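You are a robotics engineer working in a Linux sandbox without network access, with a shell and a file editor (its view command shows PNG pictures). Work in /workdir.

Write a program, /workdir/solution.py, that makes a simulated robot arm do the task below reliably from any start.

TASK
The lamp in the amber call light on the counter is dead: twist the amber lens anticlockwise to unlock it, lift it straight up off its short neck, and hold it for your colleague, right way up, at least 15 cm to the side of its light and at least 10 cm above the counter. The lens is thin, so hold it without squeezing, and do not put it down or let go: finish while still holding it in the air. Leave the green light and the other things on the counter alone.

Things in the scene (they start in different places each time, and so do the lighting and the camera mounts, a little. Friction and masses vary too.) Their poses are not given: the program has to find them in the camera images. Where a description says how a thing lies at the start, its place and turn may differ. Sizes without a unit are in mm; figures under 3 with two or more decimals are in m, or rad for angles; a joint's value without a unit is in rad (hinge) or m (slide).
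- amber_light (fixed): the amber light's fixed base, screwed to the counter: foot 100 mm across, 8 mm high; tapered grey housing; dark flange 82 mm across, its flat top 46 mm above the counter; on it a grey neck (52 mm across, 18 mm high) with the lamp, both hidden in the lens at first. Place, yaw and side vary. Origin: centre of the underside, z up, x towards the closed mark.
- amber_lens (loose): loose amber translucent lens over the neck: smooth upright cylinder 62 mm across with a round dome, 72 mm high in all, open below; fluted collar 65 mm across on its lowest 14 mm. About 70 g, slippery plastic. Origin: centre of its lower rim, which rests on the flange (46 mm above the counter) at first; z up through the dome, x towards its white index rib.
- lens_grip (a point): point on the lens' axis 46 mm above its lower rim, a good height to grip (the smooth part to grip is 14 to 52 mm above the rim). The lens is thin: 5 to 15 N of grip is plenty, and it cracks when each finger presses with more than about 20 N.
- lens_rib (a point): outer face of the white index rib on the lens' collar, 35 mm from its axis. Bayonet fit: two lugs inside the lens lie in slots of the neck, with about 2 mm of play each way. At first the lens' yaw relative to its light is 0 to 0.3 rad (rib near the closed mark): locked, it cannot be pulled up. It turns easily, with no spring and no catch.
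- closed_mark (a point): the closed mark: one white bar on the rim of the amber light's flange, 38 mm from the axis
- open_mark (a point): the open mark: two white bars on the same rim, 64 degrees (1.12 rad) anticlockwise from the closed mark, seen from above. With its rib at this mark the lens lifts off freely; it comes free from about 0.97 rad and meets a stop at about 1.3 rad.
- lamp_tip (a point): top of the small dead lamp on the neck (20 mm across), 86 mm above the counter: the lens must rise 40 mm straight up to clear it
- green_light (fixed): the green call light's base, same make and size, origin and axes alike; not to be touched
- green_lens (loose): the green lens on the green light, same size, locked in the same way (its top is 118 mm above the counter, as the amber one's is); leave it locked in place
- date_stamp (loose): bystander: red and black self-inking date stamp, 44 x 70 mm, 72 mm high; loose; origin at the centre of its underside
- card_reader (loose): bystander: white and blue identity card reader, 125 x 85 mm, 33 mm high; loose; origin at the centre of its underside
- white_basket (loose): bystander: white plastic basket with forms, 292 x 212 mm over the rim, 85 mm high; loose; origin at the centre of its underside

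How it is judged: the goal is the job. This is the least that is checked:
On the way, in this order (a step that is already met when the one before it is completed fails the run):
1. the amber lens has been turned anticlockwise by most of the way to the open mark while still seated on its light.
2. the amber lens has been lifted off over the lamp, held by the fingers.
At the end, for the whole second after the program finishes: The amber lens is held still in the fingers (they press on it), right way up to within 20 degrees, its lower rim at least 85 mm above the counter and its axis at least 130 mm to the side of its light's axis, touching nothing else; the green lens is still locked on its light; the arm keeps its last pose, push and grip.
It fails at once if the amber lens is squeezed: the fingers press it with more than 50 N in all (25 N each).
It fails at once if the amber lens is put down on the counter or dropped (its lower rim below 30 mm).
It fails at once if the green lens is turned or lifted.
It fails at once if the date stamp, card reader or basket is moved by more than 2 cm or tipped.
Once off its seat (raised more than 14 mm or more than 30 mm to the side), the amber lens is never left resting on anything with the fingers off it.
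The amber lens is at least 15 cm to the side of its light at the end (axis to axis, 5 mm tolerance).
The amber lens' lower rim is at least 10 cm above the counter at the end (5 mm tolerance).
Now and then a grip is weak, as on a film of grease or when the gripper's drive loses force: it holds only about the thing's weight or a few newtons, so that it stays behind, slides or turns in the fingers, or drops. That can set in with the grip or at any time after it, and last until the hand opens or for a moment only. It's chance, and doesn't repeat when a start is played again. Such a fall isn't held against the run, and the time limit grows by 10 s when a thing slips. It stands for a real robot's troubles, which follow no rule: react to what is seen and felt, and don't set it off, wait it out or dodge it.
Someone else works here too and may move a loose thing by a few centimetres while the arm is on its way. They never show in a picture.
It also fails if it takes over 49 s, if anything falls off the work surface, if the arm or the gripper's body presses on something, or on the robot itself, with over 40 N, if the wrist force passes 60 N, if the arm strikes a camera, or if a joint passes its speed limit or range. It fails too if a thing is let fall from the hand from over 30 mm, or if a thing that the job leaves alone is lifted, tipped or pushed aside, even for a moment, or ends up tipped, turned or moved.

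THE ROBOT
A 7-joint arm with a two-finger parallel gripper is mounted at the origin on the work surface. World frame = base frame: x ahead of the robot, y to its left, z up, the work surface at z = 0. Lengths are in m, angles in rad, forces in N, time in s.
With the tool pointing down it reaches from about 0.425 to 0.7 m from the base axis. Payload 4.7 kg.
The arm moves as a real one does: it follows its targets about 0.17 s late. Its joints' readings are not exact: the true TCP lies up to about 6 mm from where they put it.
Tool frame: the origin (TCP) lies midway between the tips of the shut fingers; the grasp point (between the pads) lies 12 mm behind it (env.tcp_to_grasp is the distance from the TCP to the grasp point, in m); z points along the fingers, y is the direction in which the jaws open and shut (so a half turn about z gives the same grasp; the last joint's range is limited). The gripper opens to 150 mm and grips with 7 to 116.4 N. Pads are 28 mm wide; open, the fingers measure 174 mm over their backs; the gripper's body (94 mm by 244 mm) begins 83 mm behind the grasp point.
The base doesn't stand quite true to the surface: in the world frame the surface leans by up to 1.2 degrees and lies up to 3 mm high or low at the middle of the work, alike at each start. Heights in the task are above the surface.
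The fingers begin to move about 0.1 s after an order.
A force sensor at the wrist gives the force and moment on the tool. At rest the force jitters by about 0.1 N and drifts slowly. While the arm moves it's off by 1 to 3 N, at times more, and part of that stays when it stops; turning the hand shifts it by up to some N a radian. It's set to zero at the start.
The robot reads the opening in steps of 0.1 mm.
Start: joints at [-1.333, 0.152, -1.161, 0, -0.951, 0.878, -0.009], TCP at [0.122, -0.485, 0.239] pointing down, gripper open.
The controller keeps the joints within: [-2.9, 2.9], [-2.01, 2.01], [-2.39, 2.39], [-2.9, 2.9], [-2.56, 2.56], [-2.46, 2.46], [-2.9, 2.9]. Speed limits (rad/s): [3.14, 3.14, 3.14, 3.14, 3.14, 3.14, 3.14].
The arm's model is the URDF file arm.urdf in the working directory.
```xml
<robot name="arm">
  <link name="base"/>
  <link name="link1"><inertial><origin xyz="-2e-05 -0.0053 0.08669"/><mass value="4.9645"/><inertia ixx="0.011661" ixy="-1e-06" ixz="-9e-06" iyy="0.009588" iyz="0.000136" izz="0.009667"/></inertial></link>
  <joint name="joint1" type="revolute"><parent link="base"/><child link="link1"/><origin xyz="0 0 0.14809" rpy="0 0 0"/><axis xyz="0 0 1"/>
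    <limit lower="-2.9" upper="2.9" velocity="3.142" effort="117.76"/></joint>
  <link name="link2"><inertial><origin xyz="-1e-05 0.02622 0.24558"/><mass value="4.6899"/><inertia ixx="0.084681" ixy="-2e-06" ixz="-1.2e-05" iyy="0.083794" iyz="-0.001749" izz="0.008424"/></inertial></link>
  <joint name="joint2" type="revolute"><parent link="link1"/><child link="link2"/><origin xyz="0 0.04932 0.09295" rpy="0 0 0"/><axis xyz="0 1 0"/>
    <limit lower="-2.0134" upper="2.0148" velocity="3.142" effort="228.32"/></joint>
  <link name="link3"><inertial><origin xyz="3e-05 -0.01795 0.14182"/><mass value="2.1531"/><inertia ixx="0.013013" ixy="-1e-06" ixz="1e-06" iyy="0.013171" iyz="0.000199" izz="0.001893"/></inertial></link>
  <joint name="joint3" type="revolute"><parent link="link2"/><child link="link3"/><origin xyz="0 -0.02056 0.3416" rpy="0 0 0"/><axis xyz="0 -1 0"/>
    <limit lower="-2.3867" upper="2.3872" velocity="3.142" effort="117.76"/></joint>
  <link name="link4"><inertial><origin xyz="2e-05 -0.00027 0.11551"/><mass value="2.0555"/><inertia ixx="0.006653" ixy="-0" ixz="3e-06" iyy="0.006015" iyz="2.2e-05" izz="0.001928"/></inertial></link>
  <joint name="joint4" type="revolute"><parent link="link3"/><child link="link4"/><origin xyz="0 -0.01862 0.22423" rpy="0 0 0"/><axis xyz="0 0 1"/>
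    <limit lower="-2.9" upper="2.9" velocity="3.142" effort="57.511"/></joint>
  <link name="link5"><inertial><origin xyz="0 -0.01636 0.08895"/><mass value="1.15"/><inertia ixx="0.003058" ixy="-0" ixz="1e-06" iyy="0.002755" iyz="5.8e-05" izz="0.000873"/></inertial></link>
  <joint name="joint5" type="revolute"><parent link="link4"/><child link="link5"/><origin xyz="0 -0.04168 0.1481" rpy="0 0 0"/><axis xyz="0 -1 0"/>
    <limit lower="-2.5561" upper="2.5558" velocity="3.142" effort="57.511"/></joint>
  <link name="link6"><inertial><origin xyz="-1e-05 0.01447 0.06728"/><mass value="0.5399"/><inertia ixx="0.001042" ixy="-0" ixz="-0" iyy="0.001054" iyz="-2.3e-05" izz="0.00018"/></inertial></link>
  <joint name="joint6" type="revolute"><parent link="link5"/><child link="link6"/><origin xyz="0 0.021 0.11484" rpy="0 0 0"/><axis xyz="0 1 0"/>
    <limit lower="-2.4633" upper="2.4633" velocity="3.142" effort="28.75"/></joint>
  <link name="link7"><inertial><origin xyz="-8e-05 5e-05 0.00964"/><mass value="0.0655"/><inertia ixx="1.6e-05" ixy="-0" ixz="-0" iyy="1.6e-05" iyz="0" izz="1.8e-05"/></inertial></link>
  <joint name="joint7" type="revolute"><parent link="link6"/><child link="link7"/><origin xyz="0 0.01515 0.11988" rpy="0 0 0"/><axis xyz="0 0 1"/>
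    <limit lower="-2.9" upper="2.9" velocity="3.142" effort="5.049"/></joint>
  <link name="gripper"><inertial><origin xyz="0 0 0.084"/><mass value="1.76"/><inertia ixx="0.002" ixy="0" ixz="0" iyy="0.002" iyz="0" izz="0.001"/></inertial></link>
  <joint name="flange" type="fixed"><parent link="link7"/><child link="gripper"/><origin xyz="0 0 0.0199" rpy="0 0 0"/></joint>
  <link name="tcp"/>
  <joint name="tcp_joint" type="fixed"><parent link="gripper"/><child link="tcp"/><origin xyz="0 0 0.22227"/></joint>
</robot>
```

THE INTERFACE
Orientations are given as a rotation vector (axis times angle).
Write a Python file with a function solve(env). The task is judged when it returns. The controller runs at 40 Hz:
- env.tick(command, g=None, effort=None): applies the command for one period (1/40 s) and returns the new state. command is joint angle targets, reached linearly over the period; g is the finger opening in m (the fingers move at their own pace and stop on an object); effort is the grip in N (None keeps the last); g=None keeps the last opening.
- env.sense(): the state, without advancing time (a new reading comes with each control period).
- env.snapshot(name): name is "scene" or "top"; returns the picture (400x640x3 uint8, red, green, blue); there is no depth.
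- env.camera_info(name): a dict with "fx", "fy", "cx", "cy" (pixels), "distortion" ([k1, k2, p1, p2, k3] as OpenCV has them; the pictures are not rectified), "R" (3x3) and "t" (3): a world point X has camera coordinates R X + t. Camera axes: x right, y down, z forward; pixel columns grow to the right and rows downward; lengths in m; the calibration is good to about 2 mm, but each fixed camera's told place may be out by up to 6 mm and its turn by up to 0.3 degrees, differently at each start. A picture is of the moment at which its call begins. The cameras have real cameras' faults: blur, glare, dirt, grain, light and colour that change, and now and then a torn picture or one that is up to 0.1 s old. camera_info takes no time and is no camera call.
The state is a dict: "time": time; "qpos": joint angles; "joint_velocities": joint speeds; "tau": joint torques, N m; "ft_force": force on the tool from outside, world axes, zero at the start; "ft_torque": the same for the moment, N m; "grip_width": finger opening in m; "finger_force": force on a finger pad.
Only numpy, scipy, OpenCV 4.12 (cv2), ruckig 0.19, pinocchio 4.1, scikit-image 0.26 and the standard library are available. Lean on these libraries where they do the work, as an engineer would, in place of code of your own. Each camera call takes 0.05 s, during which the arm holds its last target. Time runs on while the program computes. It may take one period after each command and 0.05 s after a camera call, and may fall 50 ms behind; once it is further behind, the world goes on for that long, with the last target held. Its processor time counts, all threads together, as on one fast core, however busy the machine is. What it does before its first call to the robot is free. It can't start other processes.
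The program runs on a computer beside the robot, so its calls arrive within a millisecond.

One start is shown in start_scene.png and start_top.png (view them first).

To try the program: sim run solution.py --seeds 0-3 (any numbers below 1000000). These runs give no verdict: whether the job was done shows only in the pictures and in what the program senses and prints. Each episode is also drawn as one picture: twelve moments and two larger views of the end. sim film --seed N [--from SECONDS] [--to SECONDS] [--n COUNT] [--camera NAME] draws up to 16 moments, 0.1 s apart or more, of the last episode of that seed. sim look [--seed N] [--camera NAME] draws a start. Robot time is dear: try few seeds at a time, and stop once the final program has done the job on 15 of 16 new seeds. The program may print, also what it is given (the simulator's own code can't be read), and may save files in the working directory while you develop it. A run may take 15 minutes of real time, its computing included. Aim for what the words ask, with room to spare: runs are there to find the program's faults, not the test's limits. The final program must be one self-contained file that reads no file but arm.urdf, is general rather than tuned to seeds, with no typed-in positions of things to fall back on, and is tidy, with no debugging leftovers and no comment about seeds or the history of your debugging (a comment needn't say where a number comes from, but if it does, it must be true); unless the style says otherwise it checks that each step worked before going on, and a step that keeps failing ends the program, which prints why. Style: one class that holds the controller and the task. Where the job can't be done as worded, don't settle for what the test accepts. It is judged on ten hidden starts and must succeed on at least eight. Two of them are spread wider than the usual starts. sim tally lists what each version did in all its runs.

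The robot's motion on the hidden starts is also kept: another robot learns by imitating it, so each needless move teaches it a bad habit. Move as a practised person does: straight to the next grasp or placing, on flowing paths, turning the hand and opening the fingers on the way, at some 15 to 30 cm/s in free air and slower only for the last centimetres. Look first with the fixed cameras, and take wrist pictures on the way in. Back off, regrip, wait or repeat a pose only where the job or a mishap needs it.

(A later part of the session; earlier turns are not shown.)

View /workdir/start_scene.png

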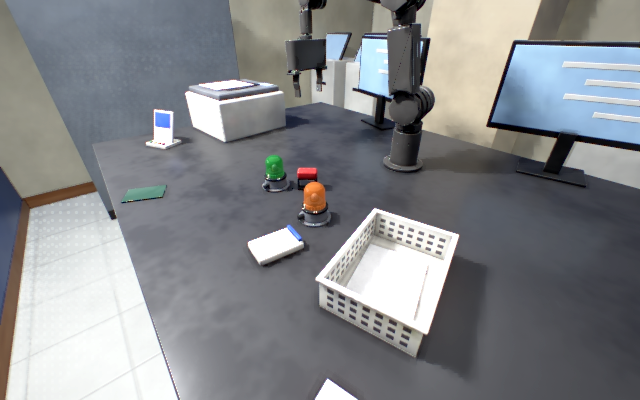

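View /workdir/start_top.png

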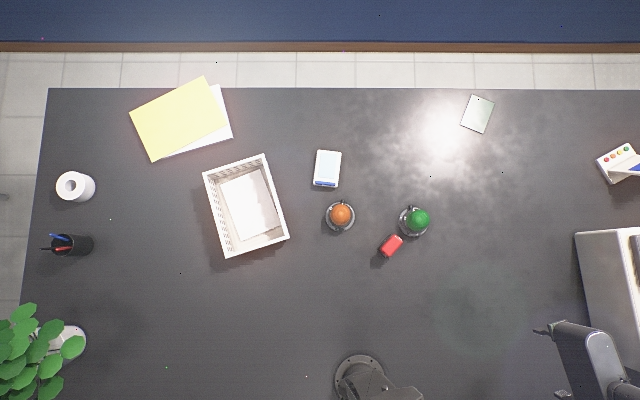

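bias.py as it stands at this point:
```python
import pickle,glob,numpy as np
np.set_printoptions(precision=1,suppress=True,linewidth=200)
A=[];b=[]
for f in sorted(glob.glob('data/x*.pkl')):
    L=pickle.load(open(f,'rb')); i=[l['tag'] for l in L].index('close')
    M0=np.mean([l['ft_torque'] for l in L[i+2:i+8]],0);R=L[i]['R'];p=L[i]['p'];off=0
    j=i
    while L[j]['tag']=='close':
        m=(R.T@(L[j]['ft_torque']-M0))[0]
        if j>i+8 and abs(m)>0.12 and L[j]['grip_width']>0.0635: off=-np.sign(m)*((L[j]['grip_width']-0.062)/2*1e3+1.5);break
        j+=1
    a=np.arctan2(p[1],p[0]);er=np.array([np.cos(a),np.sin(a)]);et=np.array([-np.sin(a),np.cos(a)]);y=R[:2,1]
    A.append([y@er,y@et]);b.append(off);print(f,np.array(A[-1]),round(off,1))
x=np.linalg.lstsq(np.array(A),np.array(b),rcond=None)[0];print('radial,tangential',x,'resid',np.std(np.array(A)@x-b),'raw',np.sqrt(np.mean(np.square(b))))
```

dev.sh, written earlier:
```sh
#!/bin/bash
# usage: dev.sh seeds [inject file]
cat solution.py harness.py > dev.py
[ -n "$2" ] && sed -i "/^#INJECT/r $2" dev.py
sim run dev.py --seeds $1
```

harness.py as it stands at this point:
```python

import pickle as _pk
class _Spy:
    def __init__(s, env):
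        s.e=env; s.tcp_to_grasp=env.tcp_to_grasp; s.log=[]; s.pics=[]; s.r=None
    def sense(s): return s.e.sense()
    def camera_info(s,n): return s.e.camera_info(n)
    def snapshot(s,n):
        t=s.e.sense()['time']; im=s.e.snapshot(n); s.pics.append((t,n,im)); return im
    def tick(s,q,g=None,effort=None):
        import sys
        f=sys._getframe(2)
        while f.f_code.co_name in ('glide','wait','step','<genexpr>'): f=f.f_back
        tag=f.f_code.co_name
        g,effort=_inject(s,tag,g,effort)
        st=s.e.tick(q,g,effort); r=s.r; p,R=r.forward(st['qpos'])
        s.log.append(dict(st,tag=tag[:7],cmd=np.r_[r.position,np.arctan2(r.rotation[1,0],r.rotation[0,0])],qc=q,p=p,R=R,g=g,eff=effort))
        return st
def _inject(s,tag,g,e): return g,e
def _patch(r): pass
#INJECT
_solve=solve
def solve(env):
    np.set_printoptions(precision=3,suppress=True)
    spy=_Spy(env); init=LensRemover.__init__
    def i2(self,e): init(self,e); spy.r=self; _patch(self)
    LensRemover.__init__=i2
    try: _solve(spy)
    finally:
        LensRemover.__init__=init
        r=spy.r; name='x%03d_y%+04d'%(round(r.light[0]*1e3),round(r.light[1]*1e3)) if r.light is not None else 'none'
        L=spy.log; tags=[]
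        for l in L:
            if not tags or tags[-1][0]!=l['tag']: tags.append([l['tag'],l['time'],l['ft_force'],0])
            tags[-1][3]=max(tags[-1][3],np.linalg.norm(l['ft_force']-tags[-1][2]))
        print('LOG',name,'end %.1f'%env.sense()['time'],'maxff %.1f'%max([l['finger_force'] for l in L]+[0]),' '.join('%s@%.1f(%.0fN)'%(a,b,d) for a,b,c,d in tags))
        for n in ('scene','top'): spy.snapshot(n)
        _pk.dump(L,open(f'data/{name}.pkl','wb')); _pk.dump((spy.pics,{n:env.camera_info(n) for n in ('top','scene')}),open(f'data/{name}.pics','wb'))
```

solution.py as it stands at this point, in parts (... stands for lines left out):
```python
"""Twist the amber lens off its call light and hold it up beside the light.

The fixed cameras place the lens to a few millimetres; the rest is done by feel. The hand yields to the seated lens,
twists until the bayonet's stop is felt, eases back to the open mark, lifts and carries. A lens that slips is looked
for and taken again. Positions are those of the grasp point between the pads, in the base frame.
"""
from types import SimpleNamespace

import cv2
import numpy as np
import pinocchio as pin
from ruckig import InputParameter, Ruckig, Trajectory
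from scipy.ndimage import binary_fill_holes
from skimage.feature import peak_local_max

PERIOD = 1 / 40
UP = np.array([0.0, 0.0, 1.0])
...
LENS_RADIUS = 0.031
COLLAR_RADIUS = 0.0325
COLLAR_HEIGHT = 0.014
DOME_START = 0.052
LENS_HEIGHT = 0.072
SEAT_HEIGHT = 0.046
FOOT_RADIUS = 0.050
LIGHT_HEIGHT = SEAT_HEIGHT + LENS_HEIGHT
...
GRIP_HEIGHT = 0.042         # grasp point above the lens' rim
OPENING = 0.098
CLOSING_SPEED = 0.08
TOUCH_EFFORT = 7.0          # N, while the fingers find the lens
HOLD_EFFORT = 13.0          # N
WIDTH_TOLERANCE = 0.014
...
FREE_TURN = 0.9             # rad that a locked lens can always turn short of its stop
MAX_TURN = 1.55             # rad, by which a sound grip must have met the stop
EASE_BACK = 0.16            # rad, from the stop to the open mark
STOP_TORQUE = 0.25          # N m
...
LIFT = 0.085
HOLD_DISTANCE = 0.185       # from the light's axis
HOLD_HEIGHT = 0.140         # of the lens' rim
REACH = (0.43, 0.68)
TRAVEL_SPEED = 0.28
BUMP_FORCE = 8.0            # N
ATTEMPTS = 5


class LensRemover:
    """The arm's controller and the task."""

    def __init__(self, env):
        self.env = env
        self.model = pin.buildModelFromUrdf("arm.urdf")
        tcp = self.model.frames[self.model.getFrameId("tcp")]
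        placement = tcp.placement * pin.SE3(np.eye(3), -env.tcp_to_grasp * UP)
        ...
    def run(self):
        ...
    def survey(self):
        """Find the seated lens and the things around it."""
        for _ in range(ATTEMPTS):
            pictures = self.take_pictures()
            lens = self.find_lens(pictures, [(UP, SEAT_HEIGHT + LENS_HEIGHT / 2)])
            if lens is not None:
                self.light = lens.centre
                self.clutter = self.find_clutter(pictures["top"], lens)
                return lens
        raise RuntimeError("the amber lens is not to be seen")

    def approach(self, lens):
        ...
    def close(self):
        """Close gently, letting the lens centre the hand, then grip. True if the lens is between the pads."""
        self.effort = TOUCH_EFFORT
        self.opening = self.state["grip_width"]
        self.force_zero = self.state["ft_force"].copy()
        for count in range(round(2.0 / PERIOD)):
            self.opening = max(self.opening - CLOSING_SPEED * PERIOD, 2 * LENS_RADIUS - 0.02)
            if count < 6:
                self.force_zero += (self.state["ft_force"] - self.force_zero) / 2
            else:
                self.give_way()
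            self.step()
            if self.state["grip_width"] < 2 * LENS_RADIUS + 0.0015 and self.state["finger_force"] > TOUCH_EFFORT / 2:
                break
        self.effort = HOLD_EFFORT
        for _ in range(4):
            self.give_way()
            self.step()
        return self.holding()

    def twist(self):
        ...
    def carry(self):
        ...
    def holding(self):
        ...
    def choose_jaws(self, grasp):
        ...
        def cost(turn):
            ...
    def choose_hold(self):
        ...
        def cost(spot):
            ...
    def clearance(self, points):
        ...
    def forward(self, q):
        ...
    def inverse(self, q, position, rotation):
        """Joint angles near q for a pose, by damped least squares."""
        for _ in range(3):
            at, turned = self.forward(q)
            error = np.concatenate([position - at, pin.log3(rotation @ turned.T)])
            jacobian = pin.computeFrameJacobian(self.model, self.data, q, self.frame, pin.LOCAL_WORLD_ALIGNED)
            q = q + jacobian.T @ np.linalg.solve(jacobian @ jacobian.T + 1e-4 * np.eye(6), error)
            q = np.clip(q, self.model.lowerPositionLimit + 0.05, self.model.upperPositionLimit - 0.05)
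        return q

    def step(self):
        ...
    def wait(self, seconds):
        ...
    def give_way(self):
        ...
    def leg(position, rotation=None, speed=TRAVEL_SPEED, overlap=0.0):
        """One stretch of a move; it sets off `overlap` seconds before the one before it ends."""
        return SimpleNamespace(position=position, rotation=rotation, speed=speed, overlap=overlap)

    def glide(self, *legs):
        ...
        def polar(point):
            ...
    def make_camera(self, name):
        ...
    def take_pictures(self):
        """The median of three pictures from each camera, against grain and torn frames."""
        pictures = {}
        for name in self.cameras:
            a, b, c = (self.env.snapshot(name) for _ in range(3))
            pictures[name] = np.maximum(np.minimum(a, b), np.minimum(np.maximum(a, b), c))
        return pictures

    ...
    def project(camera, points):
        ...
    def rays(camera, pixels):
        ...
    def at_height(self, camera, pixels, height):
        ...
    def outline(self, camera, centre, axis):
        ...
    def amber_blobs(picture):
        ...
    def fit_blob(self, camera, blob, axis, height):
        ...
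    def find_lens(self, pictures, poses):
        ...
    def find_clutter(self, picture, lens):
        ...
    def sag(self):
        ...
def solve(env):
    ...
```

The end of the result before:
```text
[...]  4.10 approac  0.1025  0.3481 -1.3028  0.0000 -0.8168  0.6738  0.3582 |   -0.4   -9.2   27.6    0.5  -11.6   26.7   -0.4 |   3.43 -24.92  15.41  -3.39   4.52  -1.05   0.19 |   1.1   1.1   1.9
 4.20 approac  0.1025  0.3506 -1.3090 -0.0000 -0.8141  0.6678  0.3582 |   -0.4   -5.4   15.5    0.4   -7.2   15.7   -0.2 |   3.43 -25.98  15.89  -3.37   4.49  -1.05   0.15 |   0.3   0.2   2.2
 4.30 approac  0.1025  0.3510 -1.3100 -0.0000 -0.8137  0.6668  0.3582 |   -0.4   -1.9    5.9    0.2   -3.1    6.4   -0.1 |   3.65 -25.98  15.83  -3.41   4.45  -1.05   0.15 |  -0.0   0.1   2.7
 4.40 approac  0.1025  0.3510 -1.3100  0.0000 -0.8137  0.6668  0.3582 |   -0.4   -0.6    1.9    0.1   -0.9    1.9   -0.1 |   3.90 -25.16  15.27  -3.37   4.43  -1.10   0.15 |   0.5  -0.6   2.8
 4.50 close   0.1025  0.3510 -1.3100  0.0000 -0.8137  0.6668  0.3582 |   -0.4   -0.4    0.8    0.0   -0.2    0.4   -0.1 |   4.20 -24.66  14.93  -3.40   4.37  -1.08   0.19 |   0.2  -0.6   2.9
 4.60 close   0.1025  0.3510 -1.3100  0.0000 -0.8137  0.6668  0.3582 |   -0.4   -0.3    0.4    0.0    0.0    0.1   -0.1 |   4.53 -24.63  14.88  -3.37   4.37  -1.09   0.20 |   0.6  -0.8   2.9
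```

```bash
cd /workdir; mkdir -p old; mv data/x* old/; cat > solution.py <<'E'
"""Twist the amber lens off its call light and hold it up beside the light.

The fixed cameras place the lens to a few millimetres; the rest is done by feel. The hand yields to the seated lens,
twists until the bayonet's stop is felt, eases back to the open mark, lifts and carries. A weak grip on the seat is
taken anew, and a lens that slips out is looked for and picked up again.

Positions are in the base frame, and the hand's is that of the grasp point between the pads. Each step of the task
returns None when it has worked, or else a few words on what went wrong.
"""
from itertools import islice, product
from types import SimpleNamespace

import cv2
import numpy as np
import pinocchio as pin
from ruckig import InputParameter, Ruckig, Trajectory
from scipy.spatial.transform import Rotation
from skimage.feature import peak_local_max
from skimage.measure import find_contours

PERIOD = 1 / 40
ATTEMPTS = 6
UP = np.array([0.0, 0.0, 1.0])
CIRCLE = np.array([[np.cos(a), np.sin(a)] for a in np.radians(np.arange(0, 360, 15))])

# The lens and its light (m)
LENS_WIDTH = 0.062
LENS_HEIGHT = 0.072
LENS_PROFILE = np.array([(0.0325, -0.036), (0.0325, -0.022)]      # radius, height above its centre
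                        + [(0.031 * np.cos(a), 0.016 + 0.020 * np.sin(a)) for a in np.linspace(0, 1.5, 6)])
SEATED_HEIGHT = 0.046 + LENS_HEIGHT / 2                           # of the lens' centre
FOOT_RADIUS = 0.050
TALLEST = 0.118                                                   # of the things on the counter

# The hand
AIM_OFFSET = (0.004, -0.005)    # arm calibration: outwards from the base and anticlockwise around it
GRIP_OFFSET = 0.006             # of the grasp point above the lens' centre
OPENING = 0.098
REGRIP_OPENING = 0.078
EMPTY_WIDTH = 0.046             # fingers closer than this have lost the lens
CLOSING_SPEED = 0.08
TOUCH_EFFORT, HOLD_EFFORT, FIRM_EFFORT = 7.0, 12.0, 15.0
BODY_FACE = np.array([(x, y, -0.083) for x in (-0.047, 0, 0.047) for y in np.linspace(-0.122, 0.122, 7)])

# Twisting (rad, N m)
FAST_TURN = 0.9                 # short of the stop from any locked position
MAX_TURN = 1.55                 # past the stop from any locked position
EASE_BACK = 0.16                # from the stop to the open mark
STOP_TORQUE = 0.25

# Travelling
TRAVEL_SPEED = 0.28
HOLD_DISTANCE = 0.185           # from the light's axis
HOLD_HEIGHT = 0.182             # of the grasp point, which puts the lens' rim at 0.14
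LOWEST_RIM = 0.115
REACH = (0.43, 0.68)
BUMP_FORCE = 8.0


class LensRemover:
    """The arm's controller and the task."""

    def __init__(self, env):
        self.env = env
        self.model = pin.buildModelFromUrdf("arm.urdf")
        tcp = self.model.frames[self.model.getFrameId("tcp")]
        placement = tcp.placement * pin.SE3(np.eye(3), -env.tcp_to_grasp * UP)
        self.frame = self.model.addFrame(pin.Frame("grasp", tcp.parentJoint, placement, pin.FrameType.OP_FRAME))
        self.data = self.model.createData()
        self.cameras = {name: self.make_camera(name) for name in ("top", "scene")}
        self.state = env.sense()
        self.q = np.array(self.state["qpos"])
        self.position, self.rotation = self.forward(self.q)
        self.opening, self.effort = self.state["grip_width"], TOUCH_EFFORT
        self.force_zero = np.zeros(3)
        self.weak_periods = 0       # for how long the pads have pressed much less than ordered
        self.light = None           # the lens' centre when on its seat
        self.locked = True
        self.clutter = None         # outlines of the other things, as points seen from above
        self.grasp = None           # where the lens is taken, and how the hand then holds it right way up

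    # ---------------------------------------------------------------------------------------------------- the task

    def run(self):
        trouble = self.approach(self.survey())
        for attempt in range(1, ATTEMPTS + 1):
            trouble = trouble or self.close() or self.unlock() or self.carry() or self.check_hold()
            if trouble is None:
                print("Done: the amber lens is held up beside its light.")
                return
            if attempt == ATTEMPTS:
                raise RuntimeError(trouble)
            print(f"{self.state['time']:.1f} s: {trouble}; trying again.")
            trouble = self.loosen() if self.holding() else self.approach(self.look_again())

    def survey(self):
        """Find the seated lens and the things around it, and make the two cameras agree on its place."""
        for _ in range(ATTEMPTS):
            pictures = self.take_pictures("top", "scene")
            lens = self.find_lens(pictures, seated=True)
            if lens is not None:
                for view in lens.views:
                    view.camera.origin = view.camera.origin + view.across @ (lens.centre - view.camera.origin)
                self.light = lens.centre
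                self.clutter = self.find_clutter(pictures["top"], lens)
                return lens
        raise RuntimeError("the amber lens is not to be seen")

    def approach(self, lens):
        """Swing over the lens and come down with the open fingers either side of it."""
        self.grasp = self.plan_grasp(lens)
        self.opening, self.effort = OPENING, TOUCH_EFFORT
        usual = self.state["ft_force"][2]
        for _ in self.glide(self.approach_legs(self.grasp.position, self.grasp.rotation)):
            usual += (self.state["ft_force"][2] - usual) * PERIOD
            if self.state["ft_force"][2] - usual > BUMP_FORCE and self.position[2] < TALLEST + 0.02:
                self.position = self.forward(self.state["qpos"])[0] + 0.02 * UP
                self.wait(0.3)
                return "the hand came down on something"
        self.wait(0.1)
        return None

    def close(self):
        """Close gently, letting the lens centre the hand, then grip."""
        self.opening, self.effort = self.state["grip_width"], TOUCH_EFFORT
        for count in range(round(1.5 / PERIOD)):
            self.opening = max(self.opening - CLOSING_SPEED * PERIOD, EMPTY_WIDTH - 0.006)
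            if count < 6:
                self.force_zero += (self.state["ft_force"] - self.force_zero) / min(count + 1, 2)
            self.step(yielding=True)
            if self.state["grip_width"] < LENS_WIDTH + 0.002 and self.state["finger_force"] > TOUCH_EFFORT / 2:
                break
        self.opening, self.effort = EMPTY_WIDTH - 0.006, HOLD_EFFORT
        self.wait(0.1, yielding=True)
        return None if self.holding() else "the fingers missed the lens"

    def unlock(self):
        """Twist anticlockwise until the stop is felt, then ease back to the open mark."""
        if not self.locked:
            return None
        torque_zero = self.state["ft_torque"][2]
        turned, speed, felt = 0.0, 0.0, 0
        while felt < 2:
            if self.grip_is_weak():
                return "the grip went weak in the twist"
            if turned > MAX_TURN:
                return "the fingers slid round without meeting the stop"
            speed += np.clip((1.0 if turned < FAST_TURN else 0.5) - speed, -3 * PERIOD, 4 * PERIOD)
            turned += speed * PERIOD
            self.turn(speed * PERIOD)
            felt = felt + 1 if torque_zero - self.state["ft_torque"][2] > STOP_TORQUE else 0
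        lead = pin.log3(self.rotation @ self.forward(self.state["qpos"])[1].T)[2]
        for _ in range(10):
            self.turn(-(lead + EASE_BACK) / 10)
        self.locked = False
        return None

    def carry(self):
        """Lift the lens straight up and take it to the side, right way up."""
        start, usual = self.position, self.state["ft_force"][2]
        for _ in self.glide(self.carry_legs(start, self.rotation, self.grasp.righting)):
            if not self.holding():
                return "the lens slipped out"
            risen = self.forward(self.state["qpos"])[0][2] - start[2]
            caught = risen < 0.008 and usual - self.state["ft_force"][2] > BUMP_FORCE
            if caught or (self.position[2] - start[2] < 0.008 and self.grip_is_weak()):
                self.position = start
                self.wait(0.3)
                self.locked = caught and np.linalg.norm((start - self.light)[:2]) < LENS_WIDTH / 2
                return "the lens does not come up" if caught else "the grip went weak before the lift"
        return None

    def check_hold(self):
        """See that the lens hangs still, upright and high enough, and put that right if it has moved in the fingers."""
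        axis, last_rim = self.rotation.T @ UP, None
        for _ in range(2 * ATTEMPTS):
            self.wait(0.25)
            seen = self.see_in_hand(self.rotation @ axis)
            if not self.holding():
                return "the lens slipped out"
            if seen is None:
                print("The lens is hidden from the camera, but the fingers feel it.")
                return None
            if last_rim is None or abs(seen.rim - last_rim) > 0.003:
                self.effort = self.effort if last_rim is None else FIRM_EFFORT
                last_rim = seen.rim
            elif seen.axis[2] < np.cos(np.radians(12)) or seen.rim < LOWEST_RIM:
                print("The lens has moved in the fingers; setting it right.")
                axis, last_rim = self.rotation.T @ seen.axis, None
                higher = self.position + max(LOWEST_RIM + 0.015 - seen.rim, 0) * UP
                self.move(self.leg(higher, self.righting(seen.axis) @ self.rotation, speed=0.15))
            else:
                return None
        raise RuntimeError("the lens does not hang still and upright in the fingers")

    def loosen(self):
        """Open a little around the resting lens for a fresh grip, winding the wrist back if it is short of room."""
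        self.opening = REGRIP_OPENING
        self.wait(0.25)
        short = self.wrist_room(self.q) - MAX_TURN
        if self.locked and short < 0:
            self.move(self.leg(self.position, pin.exp3(short * UP) @ self.rotation))
        return None

    def look_again(self):
        """Find the lens after it got away: still on its seat, or else wherever it came to rest."""
        self.opening = OPENING if self.position[2] > TALLEST else self.state["grip_width"] + 0.016
        self.wait(0.3)
        lens = self.find_lens(self.take_pictures("scene"), seated=True)
        if lens is not None and lens.misfit < 0.6 and np.linalg.norm(lens.centre - self.light) < 0.007:
            return SimpleNamespace(centre=self.light, axis=UP)
        away = -0.5 if self.position[1] > -0.4 else 0.9
        high = np.append(self.position[:2], max(self.position[2], HOLD_HEIGHT))
        aside = pin.exp3(away * UP) @ high * np.append([0.5 / np.linalg.norm(high[:2])] * 2, 1) + 0.04 * UP
        self.move(self.leg(high, speed=0.2),
                  self.leg(aside, self.righting(-self.rotation[:, 2]) @ self.rotation, overlap=0.3))
        last = None
        for _ in range(2 * ATTEMPTS):
            pictures = self.take_pictures("top", "scene")
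            lens = self.find_lens(pictures, seated=False)
            if lens is not None and last is not None and np.linalg.norm(lens.centre - last.centre) < 0.003:
                self.clutter = self.find_clutter(pictures["top"], lens)
                return lens
            last = lens
        raise RuntimeError("the fallen lens is not to be seen at rest")

    def holding(self):
        return EMPTY_WIDTH < self.state["grip_width"] < LENS_WIDTH + 0.014

    def grip_is_weak(self):
        return self.weak_periods >= 3

    # ---------------------------------------------------------------------------------------------------- planning

    def plan_grasp(self, lens):
        """The grasp across the lens that keeps clear of other things, needs little turning and can be carried out."""
        point = lens.centre + GRIP_OFFSET * lens.axis
        outwards = np.append(point[:2], 0) / np.linalg.norm(point[:2])
        position = point + AIM_OFFSET[0] * outwards + AIM_OFFSET[1] * np.cross(UP, outwards)
        level = np.cross(UP, lens.axis) if lens.axis[2] < 1 else self.rotation[:, 1] * [1, 1, 0]
        level = level / np.linalg.norm(level)
        along_axis = np.column_stack([np.cross(lens.axis, level), level, -lens.axis])

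        options = []
        leans = [0] if lens.axis[2] > 0.8 else np.radians([-75, -60, -45, 0, 45, 60, 75])
        for spin, lean in product(np.radians(np.arange(0, 360, 10)), leans):
            rotation = along_axis @ pin.rpy.rpyToMatrix(0, lean, spin)
            if rotation[2, 2] < -0.6 and abs(rotation[2, 1]) < 0.15:
                fingers = point + np.outer([-1, 1], rotation[:, 1]) * (OPENING / 2 + 0.006)
                body = point + BODY_FACE @ rotation.T
                crowding = np.maximum(0.03 - self.clearance(body), 0) @ np.maximum(TALLEST + 0.012 - body[:, 2], 0)
                turning = np.linalg.norm(pin.log3(rotation @ self.rotation.T))
                cost = 20 * crowding - min(self.clearance(fingers).min(), 0.07) + 0.01 * turning + 0.02 * abs(lean)
                options.append((cost, rotation))

        for _, rotation in sorted(options, key=lambda option: option[0]):
            q = self.rehearse(self.q, self.position, self.rotation, self.approach_legs(position, rotation))
            if q is None or (self.locked and self.wrist_room(q) < MAX_TURN):
                continue
            for yaw in np.radians([0, 45, -45, 90, -90, 135, -135]):
                righting = pin.exp3(yaw * UP) @ self.righting(lens.axis)
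                if self.rehearse(q, position, rotation, self.carry_legs(position, rotation, righting)) is not None:
                    return SimpleNamespace(position=position, rotation=rotation, righting=righting)
        raise RuntimeError("the lens is out of the hand's reach")

    def approach_legs(self, position, rotation):
        above = np.append(position[:2], max(TALLEST + 0.045, position[2] + 0.06))
        return [self.leg(above, rotation), self.leg(position, speed=0.14, overlap=0.5)]

    def carry_legs(self, start, rotation, righting):
        """Straight up until clear of the lamp, then to a spot beside the light with bare counter under the way there."""
        def cost(spot):
            radius = np.linalg.norm(spot)
            room = self.clearance(np.linspace(start[:2], spot, 7)[2:])
            return (5 * max(REACH[0] - radius, radius - REACH[1], 0) + 0.05 * abs(radius - np.mean(REACH))
                    + 0.5 * np.linalg.norm(spot - start[:2]) - min(room.min(), 0.06) - min(room[-1], 0.12))

        spot = start[:2]
        if np.linalg.norm(spot - self.light[:2]) < HOLD_DISTANCE:
            spot = min(self.light[:2] + HOLD_DISTANCE * CIRCLE, key=cost)
        rotation = righting @ rotation
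        height = max(HOLD_HEIGHT + 0.05 * np.linalg.norm(rotation[:2, 2]), start[2] + 0.07)
        return [self.leg(np.append(start[:2], height - 0.01), speed=0.12),
                self.leg(np.append(spot, height), rotation, speed=0.2, overlap=0.35)]

    def rehearse(self, q, position, rotation, legs):
        """The joint angles at the end of a move, or None if the arm cannot follow it or would dip near the counter."""
        for position, rotation in islice(self.path(position, rotation, legs), 0, None, 4):
            q = self.inverse(q, position, rotation)
            at, turned = self.forward(q)
            astray = np.linalg.norm(at - position) > 0.002 or np.linalg.norm(pin.log3(turned @ rotation.T)) > 0.01
            if astray or min(self.data.oMi[joint].translation[2] for joint in (3, 4, 5, 6)) < TALLEST + 0.08:
                return None
        return q

    def clearance(self, points):
        """The distance from each point to the nearest other thing, seen from above."""
        return np.linalg.norm(points[:, None, :2] - self.clutter, axis=2).min(axis=1, initial=1.0)

    def wrist_room(self, q):
        """How far the downward hand can turn anticlockwise."""
        return q[6] - self.model.lowerPositionLimit[6] - 0.1

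    @staticmethod
    def righting(axis):
        """The least rotation that turns an axis upwards."""
        return Rotation.align_vectors([UP], [axis])[0].as_matrix()

    # ------------------------------------------------------------------------------------------------------ motion

    def forward(self, q):
        pin.framesForwardKinematics(self.model, self.data, np.asarray(q))
        pose = self.data.oMf[self.frame]
        return pose.translation.copy(), pose.rotation.copy()

    def inverse(self, q, position, rotation):
        """Joint angles near q for a pose, by damped least squares."""
        for _ in range(3):
            at, turned = self.forward(q)
            error = np.concatenate([position - at, pin.log3(rotation @ turned.T)])
            jacobian = pin.computeFrameJacobian(self.model, self.data, q, self.frame, pin.LOCAL_WORLD_ALIGNED)
            q = q + jacobian.T @ np.linalg.solve(jacobian @ jacobian.T + 1e-4 * np.eye(6), error)
            q = np.clip(q, self.model.lowerPositionLimit + 0.05, self.model.upperPositionLimit - 0.05)
        return q

    def step(self, yielding=False):
        """Command the present pose and grip for one period. A yielding hand drifts with the force on it."""
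        if yielding:
            force = self.state["ft_force"] - self.force_zero
            velocity = 0.003 * (force - np.clip(force, -2.0, 2.0))
            self.position = self.position + np.clip(velocity, -0.02, 0.02) * PERIOD
        change = self.inverse(self.q, self.position, self.rotation) - self.q
        self.q = self.q + change / max(1.0, np.max(np.abs(change) / (0.7 * self.model.velocityLimit * PERIOD)))
        self.state = self.env.tick(self.q, self.opening, self.effort)
        weak = self.effort >= HOLD_EFFORT and self.state["finger_force"] < self.effort / 2
        self.weak_periods = self.weak_periods + 1 if weak else 0

    def wait(self, seconds, yielding=False):
        for _ in range(round(seconds / PERIOD)):
            self.step(yielding)

    def turn(self, angle):
        """One period of turning about the vertical, yielding to the lens."""
        self.rotation = pin.exp3(angle * UP) @ self.rotation
        self.step(yielding=True)

    @staticmethod
    def leg(position, rotation=None, speed=TRAVEL_SPEED, overlap=0.0):
        """One stretch of a move; it sets off `overlap` seconds before the one before it ends."""
        return SimpleNamespace(position=position, rotation=rotation, speed=speed, overlap=overlap)

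    @staticmethod
    def path(position, rotation, legs):
        """A pose for each period along jerk-limited legs that blend into each other and curve around the base."""
        def polar(point):
            return np.array([np.hypot(point[0], point[1]), np.arctan2(point[1], point[0]), point[2]])

        origin = polar(position), rotation
        plans, end = [], 0.0
        for leg in legs:
            shift = polar(leg.position) - polar(position)
            turn = np.zeros(3) if leg.rotation is None else pin.log3(leg.rotation @ rotation.T)
            length = np.linalg.norm(shift * [1, np.hypot(*leg.position[:2]), 1])
            length = max(length, np.linalg.norm(turn) * leg.speed / 1.0, 1e-4)      # turning at 1 rad/s at most
            limits, profile = InputParameter(1), Trajectory(1)
            limits.current_position, limits.target_position = [0.0], [length]
            limits.max_velocity, limits.max_acceleration, limits.max_jerk = [leg.speed], [0.6], [3.0]
            Ruckig(1).calculate(limits, profile)
            start = max(end - leg.overlap, 0.0)
            plans.append((start, profile, shift / length, turn / length))
            end = max(end, start + profile.duration)
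            position, rotation = leg.position, pin.exp3(turn) @ rotation
        for now in np.arange(PERIOD, end + PERIOD, PERIOD):
            place, rotation = origin
            for start, profile, shift, turn in plans:
                covered = profile.at_time(min(max(now - start, 0.0), profile.duration))[0][0]
                place, rotation = place + covered * shift, pin.exp3(covered * turn) @ rotation
            yield np.array([place[0] * np.cos(place[1]), place[0] * np.sin(place[1]), place[2]]), rotation

    def glide(self, legs):
        """Follow the legs, handing back to the caller after each period."""
        for self.position, self.rotation in self.path(self.position, self.rotation, legs):
            self.step()
            yield

    def move(self, *legs):
        for _ in self.glide(legs):
            pass

    # ------------------------------------------------------------------------------------------------------ vision

    def make_camera(self, name):
        info = self.env.camera_info(name)
        rotation = np.asarray(info["R"], float)
        matrix = np.array([[info["fx"], 0, info["cx"]], [0, info["fy"], info["cy"]], [0, 0, 1]], float)
        return SimpleNamespace(rotation=rotation, origin=-rotation.T @ np.asarray(info["t"], float), matrix=matrix,
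                               distortion=np.asarray(info["distortion"], float))

    def take_pictures(self, *names):
        """The median of three pictures from each camera, against grain and torn frames."""
        pictures = {}
        for name in names:
            a, b, c = (self.env.snapshot(name) for _ in range(3))
            pictures[name] = np.maximum(np.minimum(a, b), np.minimum(np.maximum(a, b), c))
        return pictures

    @staticmethod
    def project(camera, points):
        ahead = (np.reshape(points, (-1, 3)) - camera.origin) @ camera.rotation.T
        return cv2.projectPoints(ahead, np.zeros(3), np.zeros(3), camera.matrix, camera.distortion)[0][:, 0]

    @staticmethod
    def rays(camera, pixels):
        plane = cv2.undistortPoints(np.reshape(pixels, (-1, 1, 2)).astype(float), camera.matrix, camera.distortion)
        rays = np.column_stack([plane[:, 0], np.ones(len(plane))]) @ camera.rotation
        return rays / np.linalg.norm(rays, axis=1, keepdims=True)

    def at_height(self, camera, pixels, height):
        rays = self.rays(camera, pixels)
        return camera.origin + rays * (height - camera.origin[2]) / rays[:, 2:]

    @staticmethod
    def amber_blobs(picture):
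        """The amber patches of about the lens' size. A patch's extent is how far it reaches in each CIRCLE direction."""
        red, green, blue = cv2.split(cv2.GaussianBlur(picture.astype(np.float32), (0, 0), 0.8))
        amber = np.maximum(np.minimum(red - green, 2 * (green - blue)), 0)
        contrast = cv2.GaussianBlur(amber, (0, 0), 4) - cv2.blur(amber, (51, 51))
        blobs = []
        for row, column in peak_local_max(contrast, min_distance=12, threshold_abs=8, num_peaks=6):
            top, left = max(row - 36, 0), max(column - 36, 0)
            patch = np.pad(amber[top:row + 36, left:column + 36], 1)
            level = 0.65 * np.percentile(patch, 30) + 0.35 * np.percentile(amber[row - 4:row + 5, column - 4:column + 5], 70)
            contours = [(c[:, ::-1] + (left - 1, top - 1)).astype(np.float32) for c in find_contours(patch, level)]
            near = [c for c in contours if len(c) > 20 and cv2.pointPolygonTest(c, (float(column), float(row)), True) > -6]
            if near:
                outline = np.vstack(near)
                blobs.append(SimpleNamespace(middle=(outline.min(axis=0) + outline.max(axis=0)) / 2,
                                             extent=np.max(outline @ CIRCLE.T, axis=0), contrast=contrast[row, column]))
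        return blobs

    def lens_extents(self, camera, centre, axes):
        """The extent of the lens' silhouette for each of the axes that it may have."""
        pixel = self.project(camera, centre)[0]
        normals = CIRCLE @ (self.project(camera, centre + 0.001 * np.eye(3)) - pixel).T / 0.001
        along = axes @ normals.T
        across = np.sqrt(np.maximum(np.sum(normals ** 2, axis=1) - along ** 2, 0))
        return CIRCLE @ pixel + np.max(np.dstack([across, along]) @ LENS_PROFILE.T, axis=2)

    def fit_blob(self, camera, blob, guess, axes, used=slice(None)):
        """Lay the lens' silhouette over a blob: for each axis, the pixel of its centre and the misfit in pixels."""
        gaps = (blob.extent - self.lens_extents(camera, guess, axes))[:, used]
        shifts = gaps @ np.linalg.pinv(CIRCLE[used]).T
        return self.project(camera, guess) + shifts, np.sqrt(np.mean((gaps - shifts @ CIRCLE[used].T) ** 2, axis=1))

    def find_lens(self, pictures, seated):
        """The lens' centre and axis from the best matching blob of each picture, or None if it is not to be seen."""
        if seated:
            axes, height, height_weight = UP[None], SEATED_HEIGHT, 2.0
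        else:
            rises, turns = np.linspace(1, -0.5, 1200), np.pi * (3 - np.sqrt(5)) * np.arange(1200)
            axes = np.column_stack([np.sqrt(1 - rises ** 2) * np.cos(turns), np.sqrt(1 - rises ** 2) * np.sin(turns), rises])
            height, height_weight = LENS_HEIGHT / 2, 0.01

        views = []
        for name, picture in pictures.items():
            camera, found = self.cameras[name], []
            for blob in self.amber_blobs(picture):
                guess = self.at_height(camera, blob.middle, height)[0]
                if guess[0] > -0.1 and 0.2 < np.linalg.norm(guess[:2]) < 1.0:
                    pixels, misfits = self.fit_blob(camera, blob, guess, axes)
                    found.append(SimpleNamespace(camera=camera, guess=guess, pixels=pixels, misfits=misfits,
                                                 score=blob.contrast / (1 + misfits.min() ** 2)))
            views += sorted(found, key=lambda view: -view.score)[:1]
        views.sort(key=lambda view: -view.score)
        if not views or views[0].score < 10:
            return None
        views = [view for view in views if np.linalg.norm(view.guess - views[0].guess) < (0.04 if seated else 0.15)]

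        best = np.argmin(sum(np.log(view.misfits ** 2 + 0.1) for view in views))
        normal, target = height_weight * np.outer(UP, UP), height_weight * height * UP
        for view in views:
            ray = self.rays(view.camera, view.pixels[best])[0]
            view.across = np.eye(3) - np.outer(ray, ray)
            weight = 1 / (1 + view.misfits[best] ** 4)      # a partly hidden lens fits badly and counts for less
            normal, target = normal + weight * view.across, target + weight * view.across @ view.camera.origin
        axis = UP if axes[best, 2] > np.cos(np.radians(12)) else axes[best]
        return SimpleNamespace(centre=np.linalg.solve(normal, target), axis=axis, misfit=views[0].misfits[best],
                               views=[view for view in views if view.misfits[best] < 1])

    def see_in_hand(self, axis):
        """The held lens' rim height and axis, from the part of it below the fingers; None if it is hidden."""
        camera = self.cameras["scene"]
        centre = self.forward(self.state["qpos"])[0] - GRIP_OFFSET * axis
        pixel = self.project(camera, centre)[0]
        blobs = [blob for blob in self.amber_blobs(self.take_pictures("scene")["scene"])
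                 if np.linalg.norm(blob.middle - pixel) < 25]
        if not blobs:
            return None
        blob = SimpleNamespace(extent=np.max([blob.extent for blob in blobs], axis=0))
        tilts = np.radians(sorted(range(-80, 81, 4), key=abs))
        axes = Rotation.from_rotvec(np.outer(tilts, self.rotation[:, 1])).apply(axis)
        pixels, misfits = self.fit_blob(camera, blob, centre, axes, used=CIRCLE[:, 1] > -0.1)
        best = np.argmin(misfits) if misfits.min() < min(misfits[0] / 2, misfits[0] - 0.2) else 0
        sag = (pixels[best, 1] - pixel[1]) * 0.01 / (self.project(camera, centre - 0.01 * UP)[0, 1] - pixel[1])
        return SimpleNamespace(rim=centre[2] - sag - LENS_HEIGHT / 2, axis=axes[best])

    def find_clutter(self, picture, lens):
        """Edge points of everything but the lens and the light under it, put at the height of the taller things."""
        camera = self.cameras["top"]
        edges = cv2.Canny(cv2.GaussianBlur(picture, (0, 0), 1.3), 45, 90, L2gradient=True)
        pixels = np.argwhere(edges)[::2, ::-1]
        own = self.lens_extents(camera, lens.centre, lens.axis[None])[0]
        if np.linalg.norm((lens.centre - self.light)[:2]) < LENS_WIDTH / 2:
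            foot = np.column_stack([self.light[:2] + FOOT_RADIUS * CIRCLE, np.zeros(len(CIRCLE))])
            own = np.maximum(own, np.max(self.project(camera, foot) @ CIRCLE.T, axis=0))
        points = self.at_height(camera, pixels[np.any(pixels @ CIRCLE.T > own + 4, axis=1)], 0.07)[:, :2]
        return points[np.linalg.norm(points - lens.centre[:2], axis=1) < 0.35]


def solve(env):
    try:
        LensRemover(env).run()
    except RuntimeError as reason:
        print(f"Stopped: {reason}.")
E
cat > offline.py <<'E'
import pickle,glob,numpy as np,time,sys,solution as S
np.set_printoptions(precision=3,suppress=True,linewidth=200)
class Env:
    tcp_to_grasp=0.0115
    def __init__(s,f):
        s.pics,s.info=pickle.load(open(f,'rb'));s.L=pickle.load(open(f[:-4]+'pkl','rb'));s.k={'top':0,'scene':0};s.end=False
    def sense(s): return s.L[0]
    def camera_info(s,n): return s.info[n]
    def snapshot(s,n):
        P=[p[2] for p in s.pics if p[1]==n];s.k[n]+=1
        return P[-1-s.k[n]%(3 if n=='scene' else 1)] if s.end else P[(s.k[n]-1)%3]
if __name__=='__main__':
  for f in sorted(glob.glob(sys.argv[1]+'/x*.pics')):
    e=Env(f);r=S.LensRemover(e);t=time.process_time();lens=r.survey();t1=time.process_time();g=r.plan_grasp(lens);t2=time.process_time()
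    print(f,lens.centre,[round(v.misfits[0],2).item() for v in lens.views],[round(v.score) for v in lens.views],'t %.2f %.2f'%(t1-t,t2-t1),'jaw',g.rotation[:2,1],'room %.3f'%r.clearance(lens.centre+np.outer([-1,1],g.rotation[:,1])*.055).min(),end=' ')
    l2=r.find_lens(r.take_pictures('top','scene'),False);print('free',(l2.centre-lens.centre)*1e3,l2.axis)
    e.end=True;r.state=e.L[-1];r.position,r.rotation=r.forward(r.state['qpos'])
    fb=r.fit_blob
    def spy(*a,**k):
        p,m=fb(*a,**k);print('      misfit0 %.2f min %.2f at %d'%(m[0],m.min(),sorted(range(-80,81,4),key=abs)[m.argmin()]),end=' ');return p,m
    r.fit_blob=spy
    print(r.see_in_hand(S.UP))
E
python3 offline.py old
```

```text
old/x435_y-236.pics [ 0.434 -0.236  0.082] [0.36, 0.26] [70, 54] t 0.06 0.01 jaw [0.968 0.251] room 0.162 free [-0.032 -1.538 -3.49 ] [0. 0. 1.]
      misfit0 0.18 min 0.17 at 4 namespace(rim=np.float64(0.13763207585015214), axis=array([0., 0., 1.]))
old/x441_y-159.pics [ 0.441 -0.16   0.081] [0.29, 0.17] [69, 56] t 0.05 0.02 jaw [0.968 0.251] room 0.100 free [-0.101 -1.199 -2.81 ] [0. 0. 1.]
      misfit0 0.16 min 0.16 at 0 namespace(rim=np.float64(0.1333169933312802), axis=array([0., 0., 1.]))
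old/x470_y-297.pics [ 0.47  -0.297  0.082] [0.21, 0.44] [58, 53] t 0.04 0.01 jaw [0.968 0.251] room 0.082 free [-0.076 -0.662 -1.912] [0. 0. 1.]
      misfit0 0.17 min 0.17 at 0 namespace(rim=np.float64(0.133578612796739), axis=array([0., 0., 1.]))
old/x493_y+093.pics [0.493 0.093 0.082] [0.38, 0.14] [54, 40] t 0.04 0.02 jaw [0.997 0.079] room 0.078 free [ 0.481  0.798 -2.104] [0. 0. 1.]
      misfit0 0.39 min 0.39 at 0 namespace(rim=np.float64(0.13991627250905533), axis=array([0., 0., 1.]))
old/x521_y-230.pics [ 0.521 -0.231  0.083] [0.19, 0.14] [77, 51] t 0.04 0.02 jaw [0.968 0.251] room 0.214 free [ 0.025 -1.295 -2.756] [0. 0. 1.]
      misfit0 0.15 min 0.15 at 0 namespace(rim=np.float64(0.13487938185689466), axis=array([0., 0., 1.]))
old/x531_y+290.pics [0.531 0.29  0.081] [0.09, 0.62] [64, 49] t 0.04 0.03 jaw [0.968 0.251] room 0.091 free [ 0.637  0.887 -3.767] [0. 0. 1.]
      misfit0 0.23 min 0.16 at 4 namespace(rim=np.float64(0.14011979423158666), axis=array([0., 0., 1.]))
old/x551_y+168.pics [0.552 0.169 0.082] [0.24, 0.36] [66, 63] t 0.04 0.02 jaw [ 0.903 -0.43 ] room 0.029 free [ 1.428  0.39  -3.883] [0. 0. 1.]
      misfit0 0.27 min 0.25 at -48 namespace(rim=np.float64(0.1359471828764571), axis=array([0., 0., 1.]))
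old/x556_y+062.pics [0.557 0.062 0.081] [0.13, 0.38] [72, 62] t 0.04 0.02 jaw [0.267 0.964] room 0.072 free [ 0.814 -0.878 -2.499] [0. 0. 1.]
      misfit0 0.25 min 0.25 at 0 namespace(rim=np.float64(0.13697796175382218), axis=array([0., 0., 1.]))
old/x580_y-208.pics [ 0.58  -0.208  0.082] [0.27, 0.19] [56, 55] t 0.03 0.01 jaw [0.968 0.251] room 0.171 free [ 0.196 -1.375 -3.033] [0. 0. 1.]
      misfit0 0.17 min 0.17 at 0 namespace(rim=np.float64(0.13779945887545106), axis=array([0., 0., 1.]))
old/x583_y+109.pics [0.583 0.108 0.085] [0.28, 0.7] [62, 35] t 0.04 0.02 jaw [0.095 0.995] room 0.069 free [-0.309 -1.864 -4.718] [0. 0. 1.]
      misfit0 0.11 min 0.11 at 0 namespace(rim=np.float64(0.1319107707277121), axis=array([0., 0., 1.]))
old/x602_y+111.pics [0.603 0.112 0.083] [0.15, 0.21] [63, 55] t 0.04 0.03 jaw [0.968 0.251] room 0.071 free [ 1.32   0.375 -3.046] [0. 0. 1.]
      misfit0 0.28 min 0.28 at 0 namespace(rim=np.float64(0.14016325713126193), axis=array([0., 0., 1.]))
old/x603_y-154.pics [ 0.603 -0.154  0.081] [0.25, 0.1] [63, 60] t 0.04 0.01 jaw [0.968 0.251] room 0.119 free [ 0.988 -0.949 -2.765] [0. 0. 1.]
      misfit0 0.20 min 0.20 at 0 namespace(rim=np.float64(0.12631513529261748), axis=array([0., 0., 1.]))
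old/x620_y+196.pics [0.62  0.196 0.082] [0.42, 0.19] [60, 57] t 0.04 0.02 jaw [0.713 0.701] room 0.074 free [ 0.242 -0.076 -2.727] [0. 0. 1.]
      misfit0 0.25 min 0.17 at 4 namespace(rim=np.float64(0.128604528478058), axis=array([0., 0., 1.]))
old/x656_y-199.pics [ 0.657 -0.2    0.083] [0.35, 0.53] [68, 41] t 0.04 0.02 jaw [0.968 0.251] room 0.119 free [ 1.438 -2.7   -4.335] [ 0.149 -0.232  0.961]
      misfit0 0.17 min 0.17 at 0 namespace(rim=np.float64(0.13052611943365494), axis=array([0., 0., 1.]))
```

```bash
cd /workdir; python3 - <<'E'
s=open('solution.py').read()
old=s[s.index('        gaps = (blob.extent'):s.index('    def find_lens')]
new='''        gaps = (blob.extent - self.lens_extents(camera, guess, axes))[:, used]
        count = gaps.shape[1]
        # The unknowns are a shift and a slight swelling or shrinking by blur, which the last row keeps small.
        design = np.vstack([np.column_stack([CIRCLE[used], np.ones(count)]), [0, 0, 0.3 * np.sqrt(count)]])
        fit, squares = np.linalg.lstsq(design, np.pad(gaps, ((0, 0), (0, 1))).T, rcond=None)[:2]
        return self.project(camera, guess) + fit[:2].T, np.sqrt(squares / count)

'''
s=s.replace(old,new).replace("LENS_HEIGHT / 2, 0.01","LENS_HEIGHT / 2, 0.002")
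open('solution.py','w').write(s)
E
python3 offline.py old | cut -c1-200; sed -i "s/('glide','wait','step','<genexpr>')/('glide','wait','step','turn','move','<genexpr>')/" harness.py; ./dev.sh 14-21 | grep -v drawn; python3 bias.py
```

```text
old/x435_y-236.pics [ 0.434 -0.236  0.082] [0.28, 0.11] [74, 57] t 0.07 0.01 jaw [0.968 0.251] room 0.162 free [-0.032 -0.118 -0.814] [0. 0. 1.]
      misfit0 0.17 min 0.17 at 0 namespace(rim=np.float64(0.13828817636966662), axis=array([0., 0., 1.]))
old/x441_y-159.pics [ 0.441 -0.16   0.081] [0.28, 0.16] [69, 56] t 0.20 0.06 jaw [0.968 0.251] room 0.100 free [-0.032 -0.099 -0.869] [0. 0. 1.]
      misfit0 0.14 min 0.14 at 0 namespace(rim=np.float64(0.13395698177194), axis=array([0., 0., 1.]))
old/x470_y-297.pics [ 0.47  -0.297  0.082] [0.19, 0.21] [61, 58] t 0.19 0.08 jaw [0.968 0.251] room 0.082 free [-0.027 -0.145 -0.818] [0. 0. 1.]
      misfit0 0.17 min 0.17 at 0 namespace(rim=np.float64(0.13383547744708024), axis=array([0., 0., 1.]))
old/x493_y+093.pics [0.493 0.093 0.082] [0.33, 0.14] [56, 40] t 0.19 0.11 jaw [0.997 0.079] room 0.078 free [-0.308  0.521 -0.793] [0. 0. 1.]
      misfit0 0.34 min 0.34 at 0 namespace(rim=np.float64(0.13857793917411762), axis=array([0., 0., 1.]))
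old/x521_y-230.pics [ 0.521 -0.231  0.083] [0.19, 0.13] [77, 51] t 0.14 0.05 jaw [0.968 0.251] room 0.214 free [-0.015 -0.119 -0.811] [0. 0. 1.]
      misfit0 0.13 min 0.13 at 0 namespace(rim=np.float64(0.13417872170042586), axis=array([0., 0., 1.]))
old/x531_y+290.pics [0.531 0.29  0.081] [0.07, 0.43] [65, 57] t 0.21 0.10 jaw [0.968 0.251] room 0.091 free [ 0.01   0.017 -0.989] [0. 0. 1.]
      misfit0 0.23 min 0.16 at 4 namespace(rim=np.float64(0.14007829934728552), axis=array([0., 0., 1.]))
old/x551_y+168.pics [0.552 0.169 0.082] [0.14, 0.22] [70, 66] t 0.19 0.11 jaw [ 0.903 -0.43 ] room 0.029 free [-0.004 -0.023 -0.923] [0. 0. 1.]
      misfit0 0.23 min 0.19 at -52 namespace(rim=np.float64(0.13689824417250637), axis=array([0., 0., 1.]))
old/x556_y+062.pics [0.557 0.062 0.081] [0.12, 0.25] [72, 67] t 0.14 0.07 jaw [0.267 0.964] room 0.072 free [-0.006 -0.043 -0.918] [0. 0. 1.]
      misfit0 0.25 min 0.25 at 0 namespace(rim=np.float64(0.13709419013331264), axis=array([0., 0., 1.]))
old/x580_y-208.pics [ 0.58  -0.208  0.082] [0.19, 0.18] [58, 56] t 0.16 0.07 jaw [0.968 0.251] room 0.171 free [ 0.013 -0.119 -0.867] [0. 0. 1.]
      misfit0 0.14 min 0.14 at 0 namespace(rim=np.float64(0.1370615959200396), axis=array([0., 0., 1.]))
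old/x583_y+109.pics [0.583 0.108 0.085] [0.27, 0.42] [63, 45] t 0.17 0.11 jaw [0.095 0.995] room 0.069 free [-0.893 -0.308 -1.363] [0. 0. 1.]
      misfit0 0.10 min 0.10 at 0 namespace(rim=np.float64(0.13156948365961693), axis=array([0., 0., 1.]))
old/x602_y+111.pics [0.603 0.112 0.083] [0.07, 0.17] [64, 56] t 0.21 0.10 jaw [0.968 0.251] room 0.071 free [ 0.013 -0.026 -0.873] [0. 0. 1.]
      misfit0 0.28 min 0.28 at 0 namespace(rim=np.float64(0.14020854764946838), axis=array([0., 0., 1.]))
old/x603_y-154.pics [ 0.603 -0.154  0.081] [0.17, 0.09] [65, 60] t 0.18 0.10 jaw [0.968 0.251] room 0.119 free [ 0.015 -0.101 -0.881] [0. 0. 1.]
      misfit0 0.18 min 0.18 at 4 namespace(rim=np.float64(0.12565583592080926), axis=array([0., 0., 1.]))
old/x620_y+196.pics [0.62  0.196 0.082] [0.24, 0.14] [67, 58] t 0.19 0.08 jaw [0.713 0.701] room 0.074 free [ 0.025 -0.01  -0.92 ] [0. 0. 1.]
      misfit0 0.21 min 0.16 at 4 namespace(rim=np.float64(0.12773247277792202), axis=array([0., 0., 1.]))
old/x656_y-199.pics [ 0.657 -0.2    0.083] [0.3, 0.22] [70, 51] t 0.21 0.08 jaw [0.968 0.251] room 0.119 free [ 0.03  -0.123 -0.855] [0. 0. 1.]
      misfit0 0.17 min 0.17 at 0 namespace(rim=np.float64(0.13054526967844163), axis=array([0., 0., 1.]))
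seed 14: ran (10.72 s)
  peaks (forces smoothed over 0.04 s; joint_speed as a share of its limit): {'wrist_N': 5.19, 'joint_speed': 0.32}
  printed:
    Done: the amber lens is held up beside its light.
    LOG x496_y-094 end 9.3 maxff 12.0 approac@0.3(6N) close@3.6(1N) unlock@4.3(2N) carry@6.3(5N) check_h@8.6(9N)
seed 15: ran (11.77 s)
  peaks (forces smoothed over 0.04 s; joint_speed as a share of its limit): {'wrist_N': 7.28, 'joint_speed': 0.32}
  printed:
    Done: the amber lens is held up beside its light.
    LOG x523_y+187 end 10.4 maxff 12.0 approac@0.3(6N) close@4.9(2N) unlock@5.6(4N) carry@7.4(5N) check_h@9.6(5N)
seed 16: ran (10.55 s)
  peaks (forces smoothed over 0.04 s; joint_speed as a share of its limit): {'wrist_N': 14.77, 'joint_speed': 0.32}
  printed:
    Done: the amber lens is held up beside its light.
    LOG x487_y-131 end 9.2 maxff 12.6 approac@0.3(5N) close@3.5(1N) unlock@4.2(13N) carry@6.2(4N) check_h@8.4(8N)
seed 17: ran (12.05 s)
  peaks (forces smoothed over 0.04 s; joint_speed as a share of its limit): {'wrist_N': 8.21, 'joint_speed': 0.32}
  printed:
    Done: the amber lens is held up beside its light.
    LOG x536_y+181 end 10.7 maxff 12.0 approac@0.3(6N) close@4.9(2N) unlock@5.6(6N) carry@7.7(12N) check_h@9.9(10N)
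seed 18: ran (10.3 s)
  peaks (forces smoothed over 0.04 s; joint_speed as a share of its limit): {'wrist_N': 7.2, 'joint_speed': 0.32}
  printed:
    Done: the amber lens is held up beside its light.
    LOG x541_y-193 end 8.9 maxff 12.0 approac@0.3(7N) close@3.6(1N) unlock@4.3(4N) carry@6.0(7N) check_h@8.1(9N)
seed 19: ran (10.97 s)
  peaks (forces smoothed over 0.04 s; joint_speed as a share of its limit): {'wrist_N': 15.35, 'joint_speed': 0.32}
  printed:
    Done: the amber lens is held up beside its light.
    LOG x615_y-143 end 9.6 maxff 12.0 approac@0.3(6N) close@4.1(2N) unlock@4.8(13N) carry@6.7(5N) check_h@8.8(5N)
seed 20: ran (10.77 s)
  peaks (forces smoothed over 0.04 s; joint_speed as a share of its limit): {'wrist_N': 14.58, 'joint_speed': 0.32}
  printed:
    Done: the amber lens is held up beside its light.
    LOG x574_y-192 end 9.4 maxff 12.0 approac@0.3(7N) close@3.8(1N) unlock@4.5(12N) carry@6.4(9N) check_h@8.6(5N)
seed 21: ran (13.77 s)
  peaks (forces smoothed over 0.04 s; joint_speed as a share of its limit): {'wrist_N': 12.39, 'joint_speed': 0.4}
  printed:
    8.1 s: the lens does not come up; trying again.
    Done: the amber lens is held up beside its light.
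    LOG x611_y+169 end 12.4 maxff 12.0 approac@0.3(5N) close@5.2(1N) unlock@5.9(10N) carry@7.4(8N) loosen@8.1(2N) close@8.3(2N) unlock@8.8(7N) carry@9.5(9N) check_h@11.6(1N)
8 run
data/x487_y-131.pkl [1.  0.2] 0
data/x496_y-094.pkl [ 1.  -0.2] 0
data/x523_y+187.pkl [ 1.  -0.1] -3.0
data/x536_y+181.pkl [1.  0.3] 0
data/x541_y-193.pkl [0.8 0.6] 0
data/x574_y-192.pkl [1.  0.2] 0
data/x611_y+169.pkl [-0.2  1. ] 0
data/x615_y-143.pkl [0.9 0.5] -4.0
radial,tangential [-1.  -0.3] resid 1.4871099340153626 raw 1.751398673203793
```

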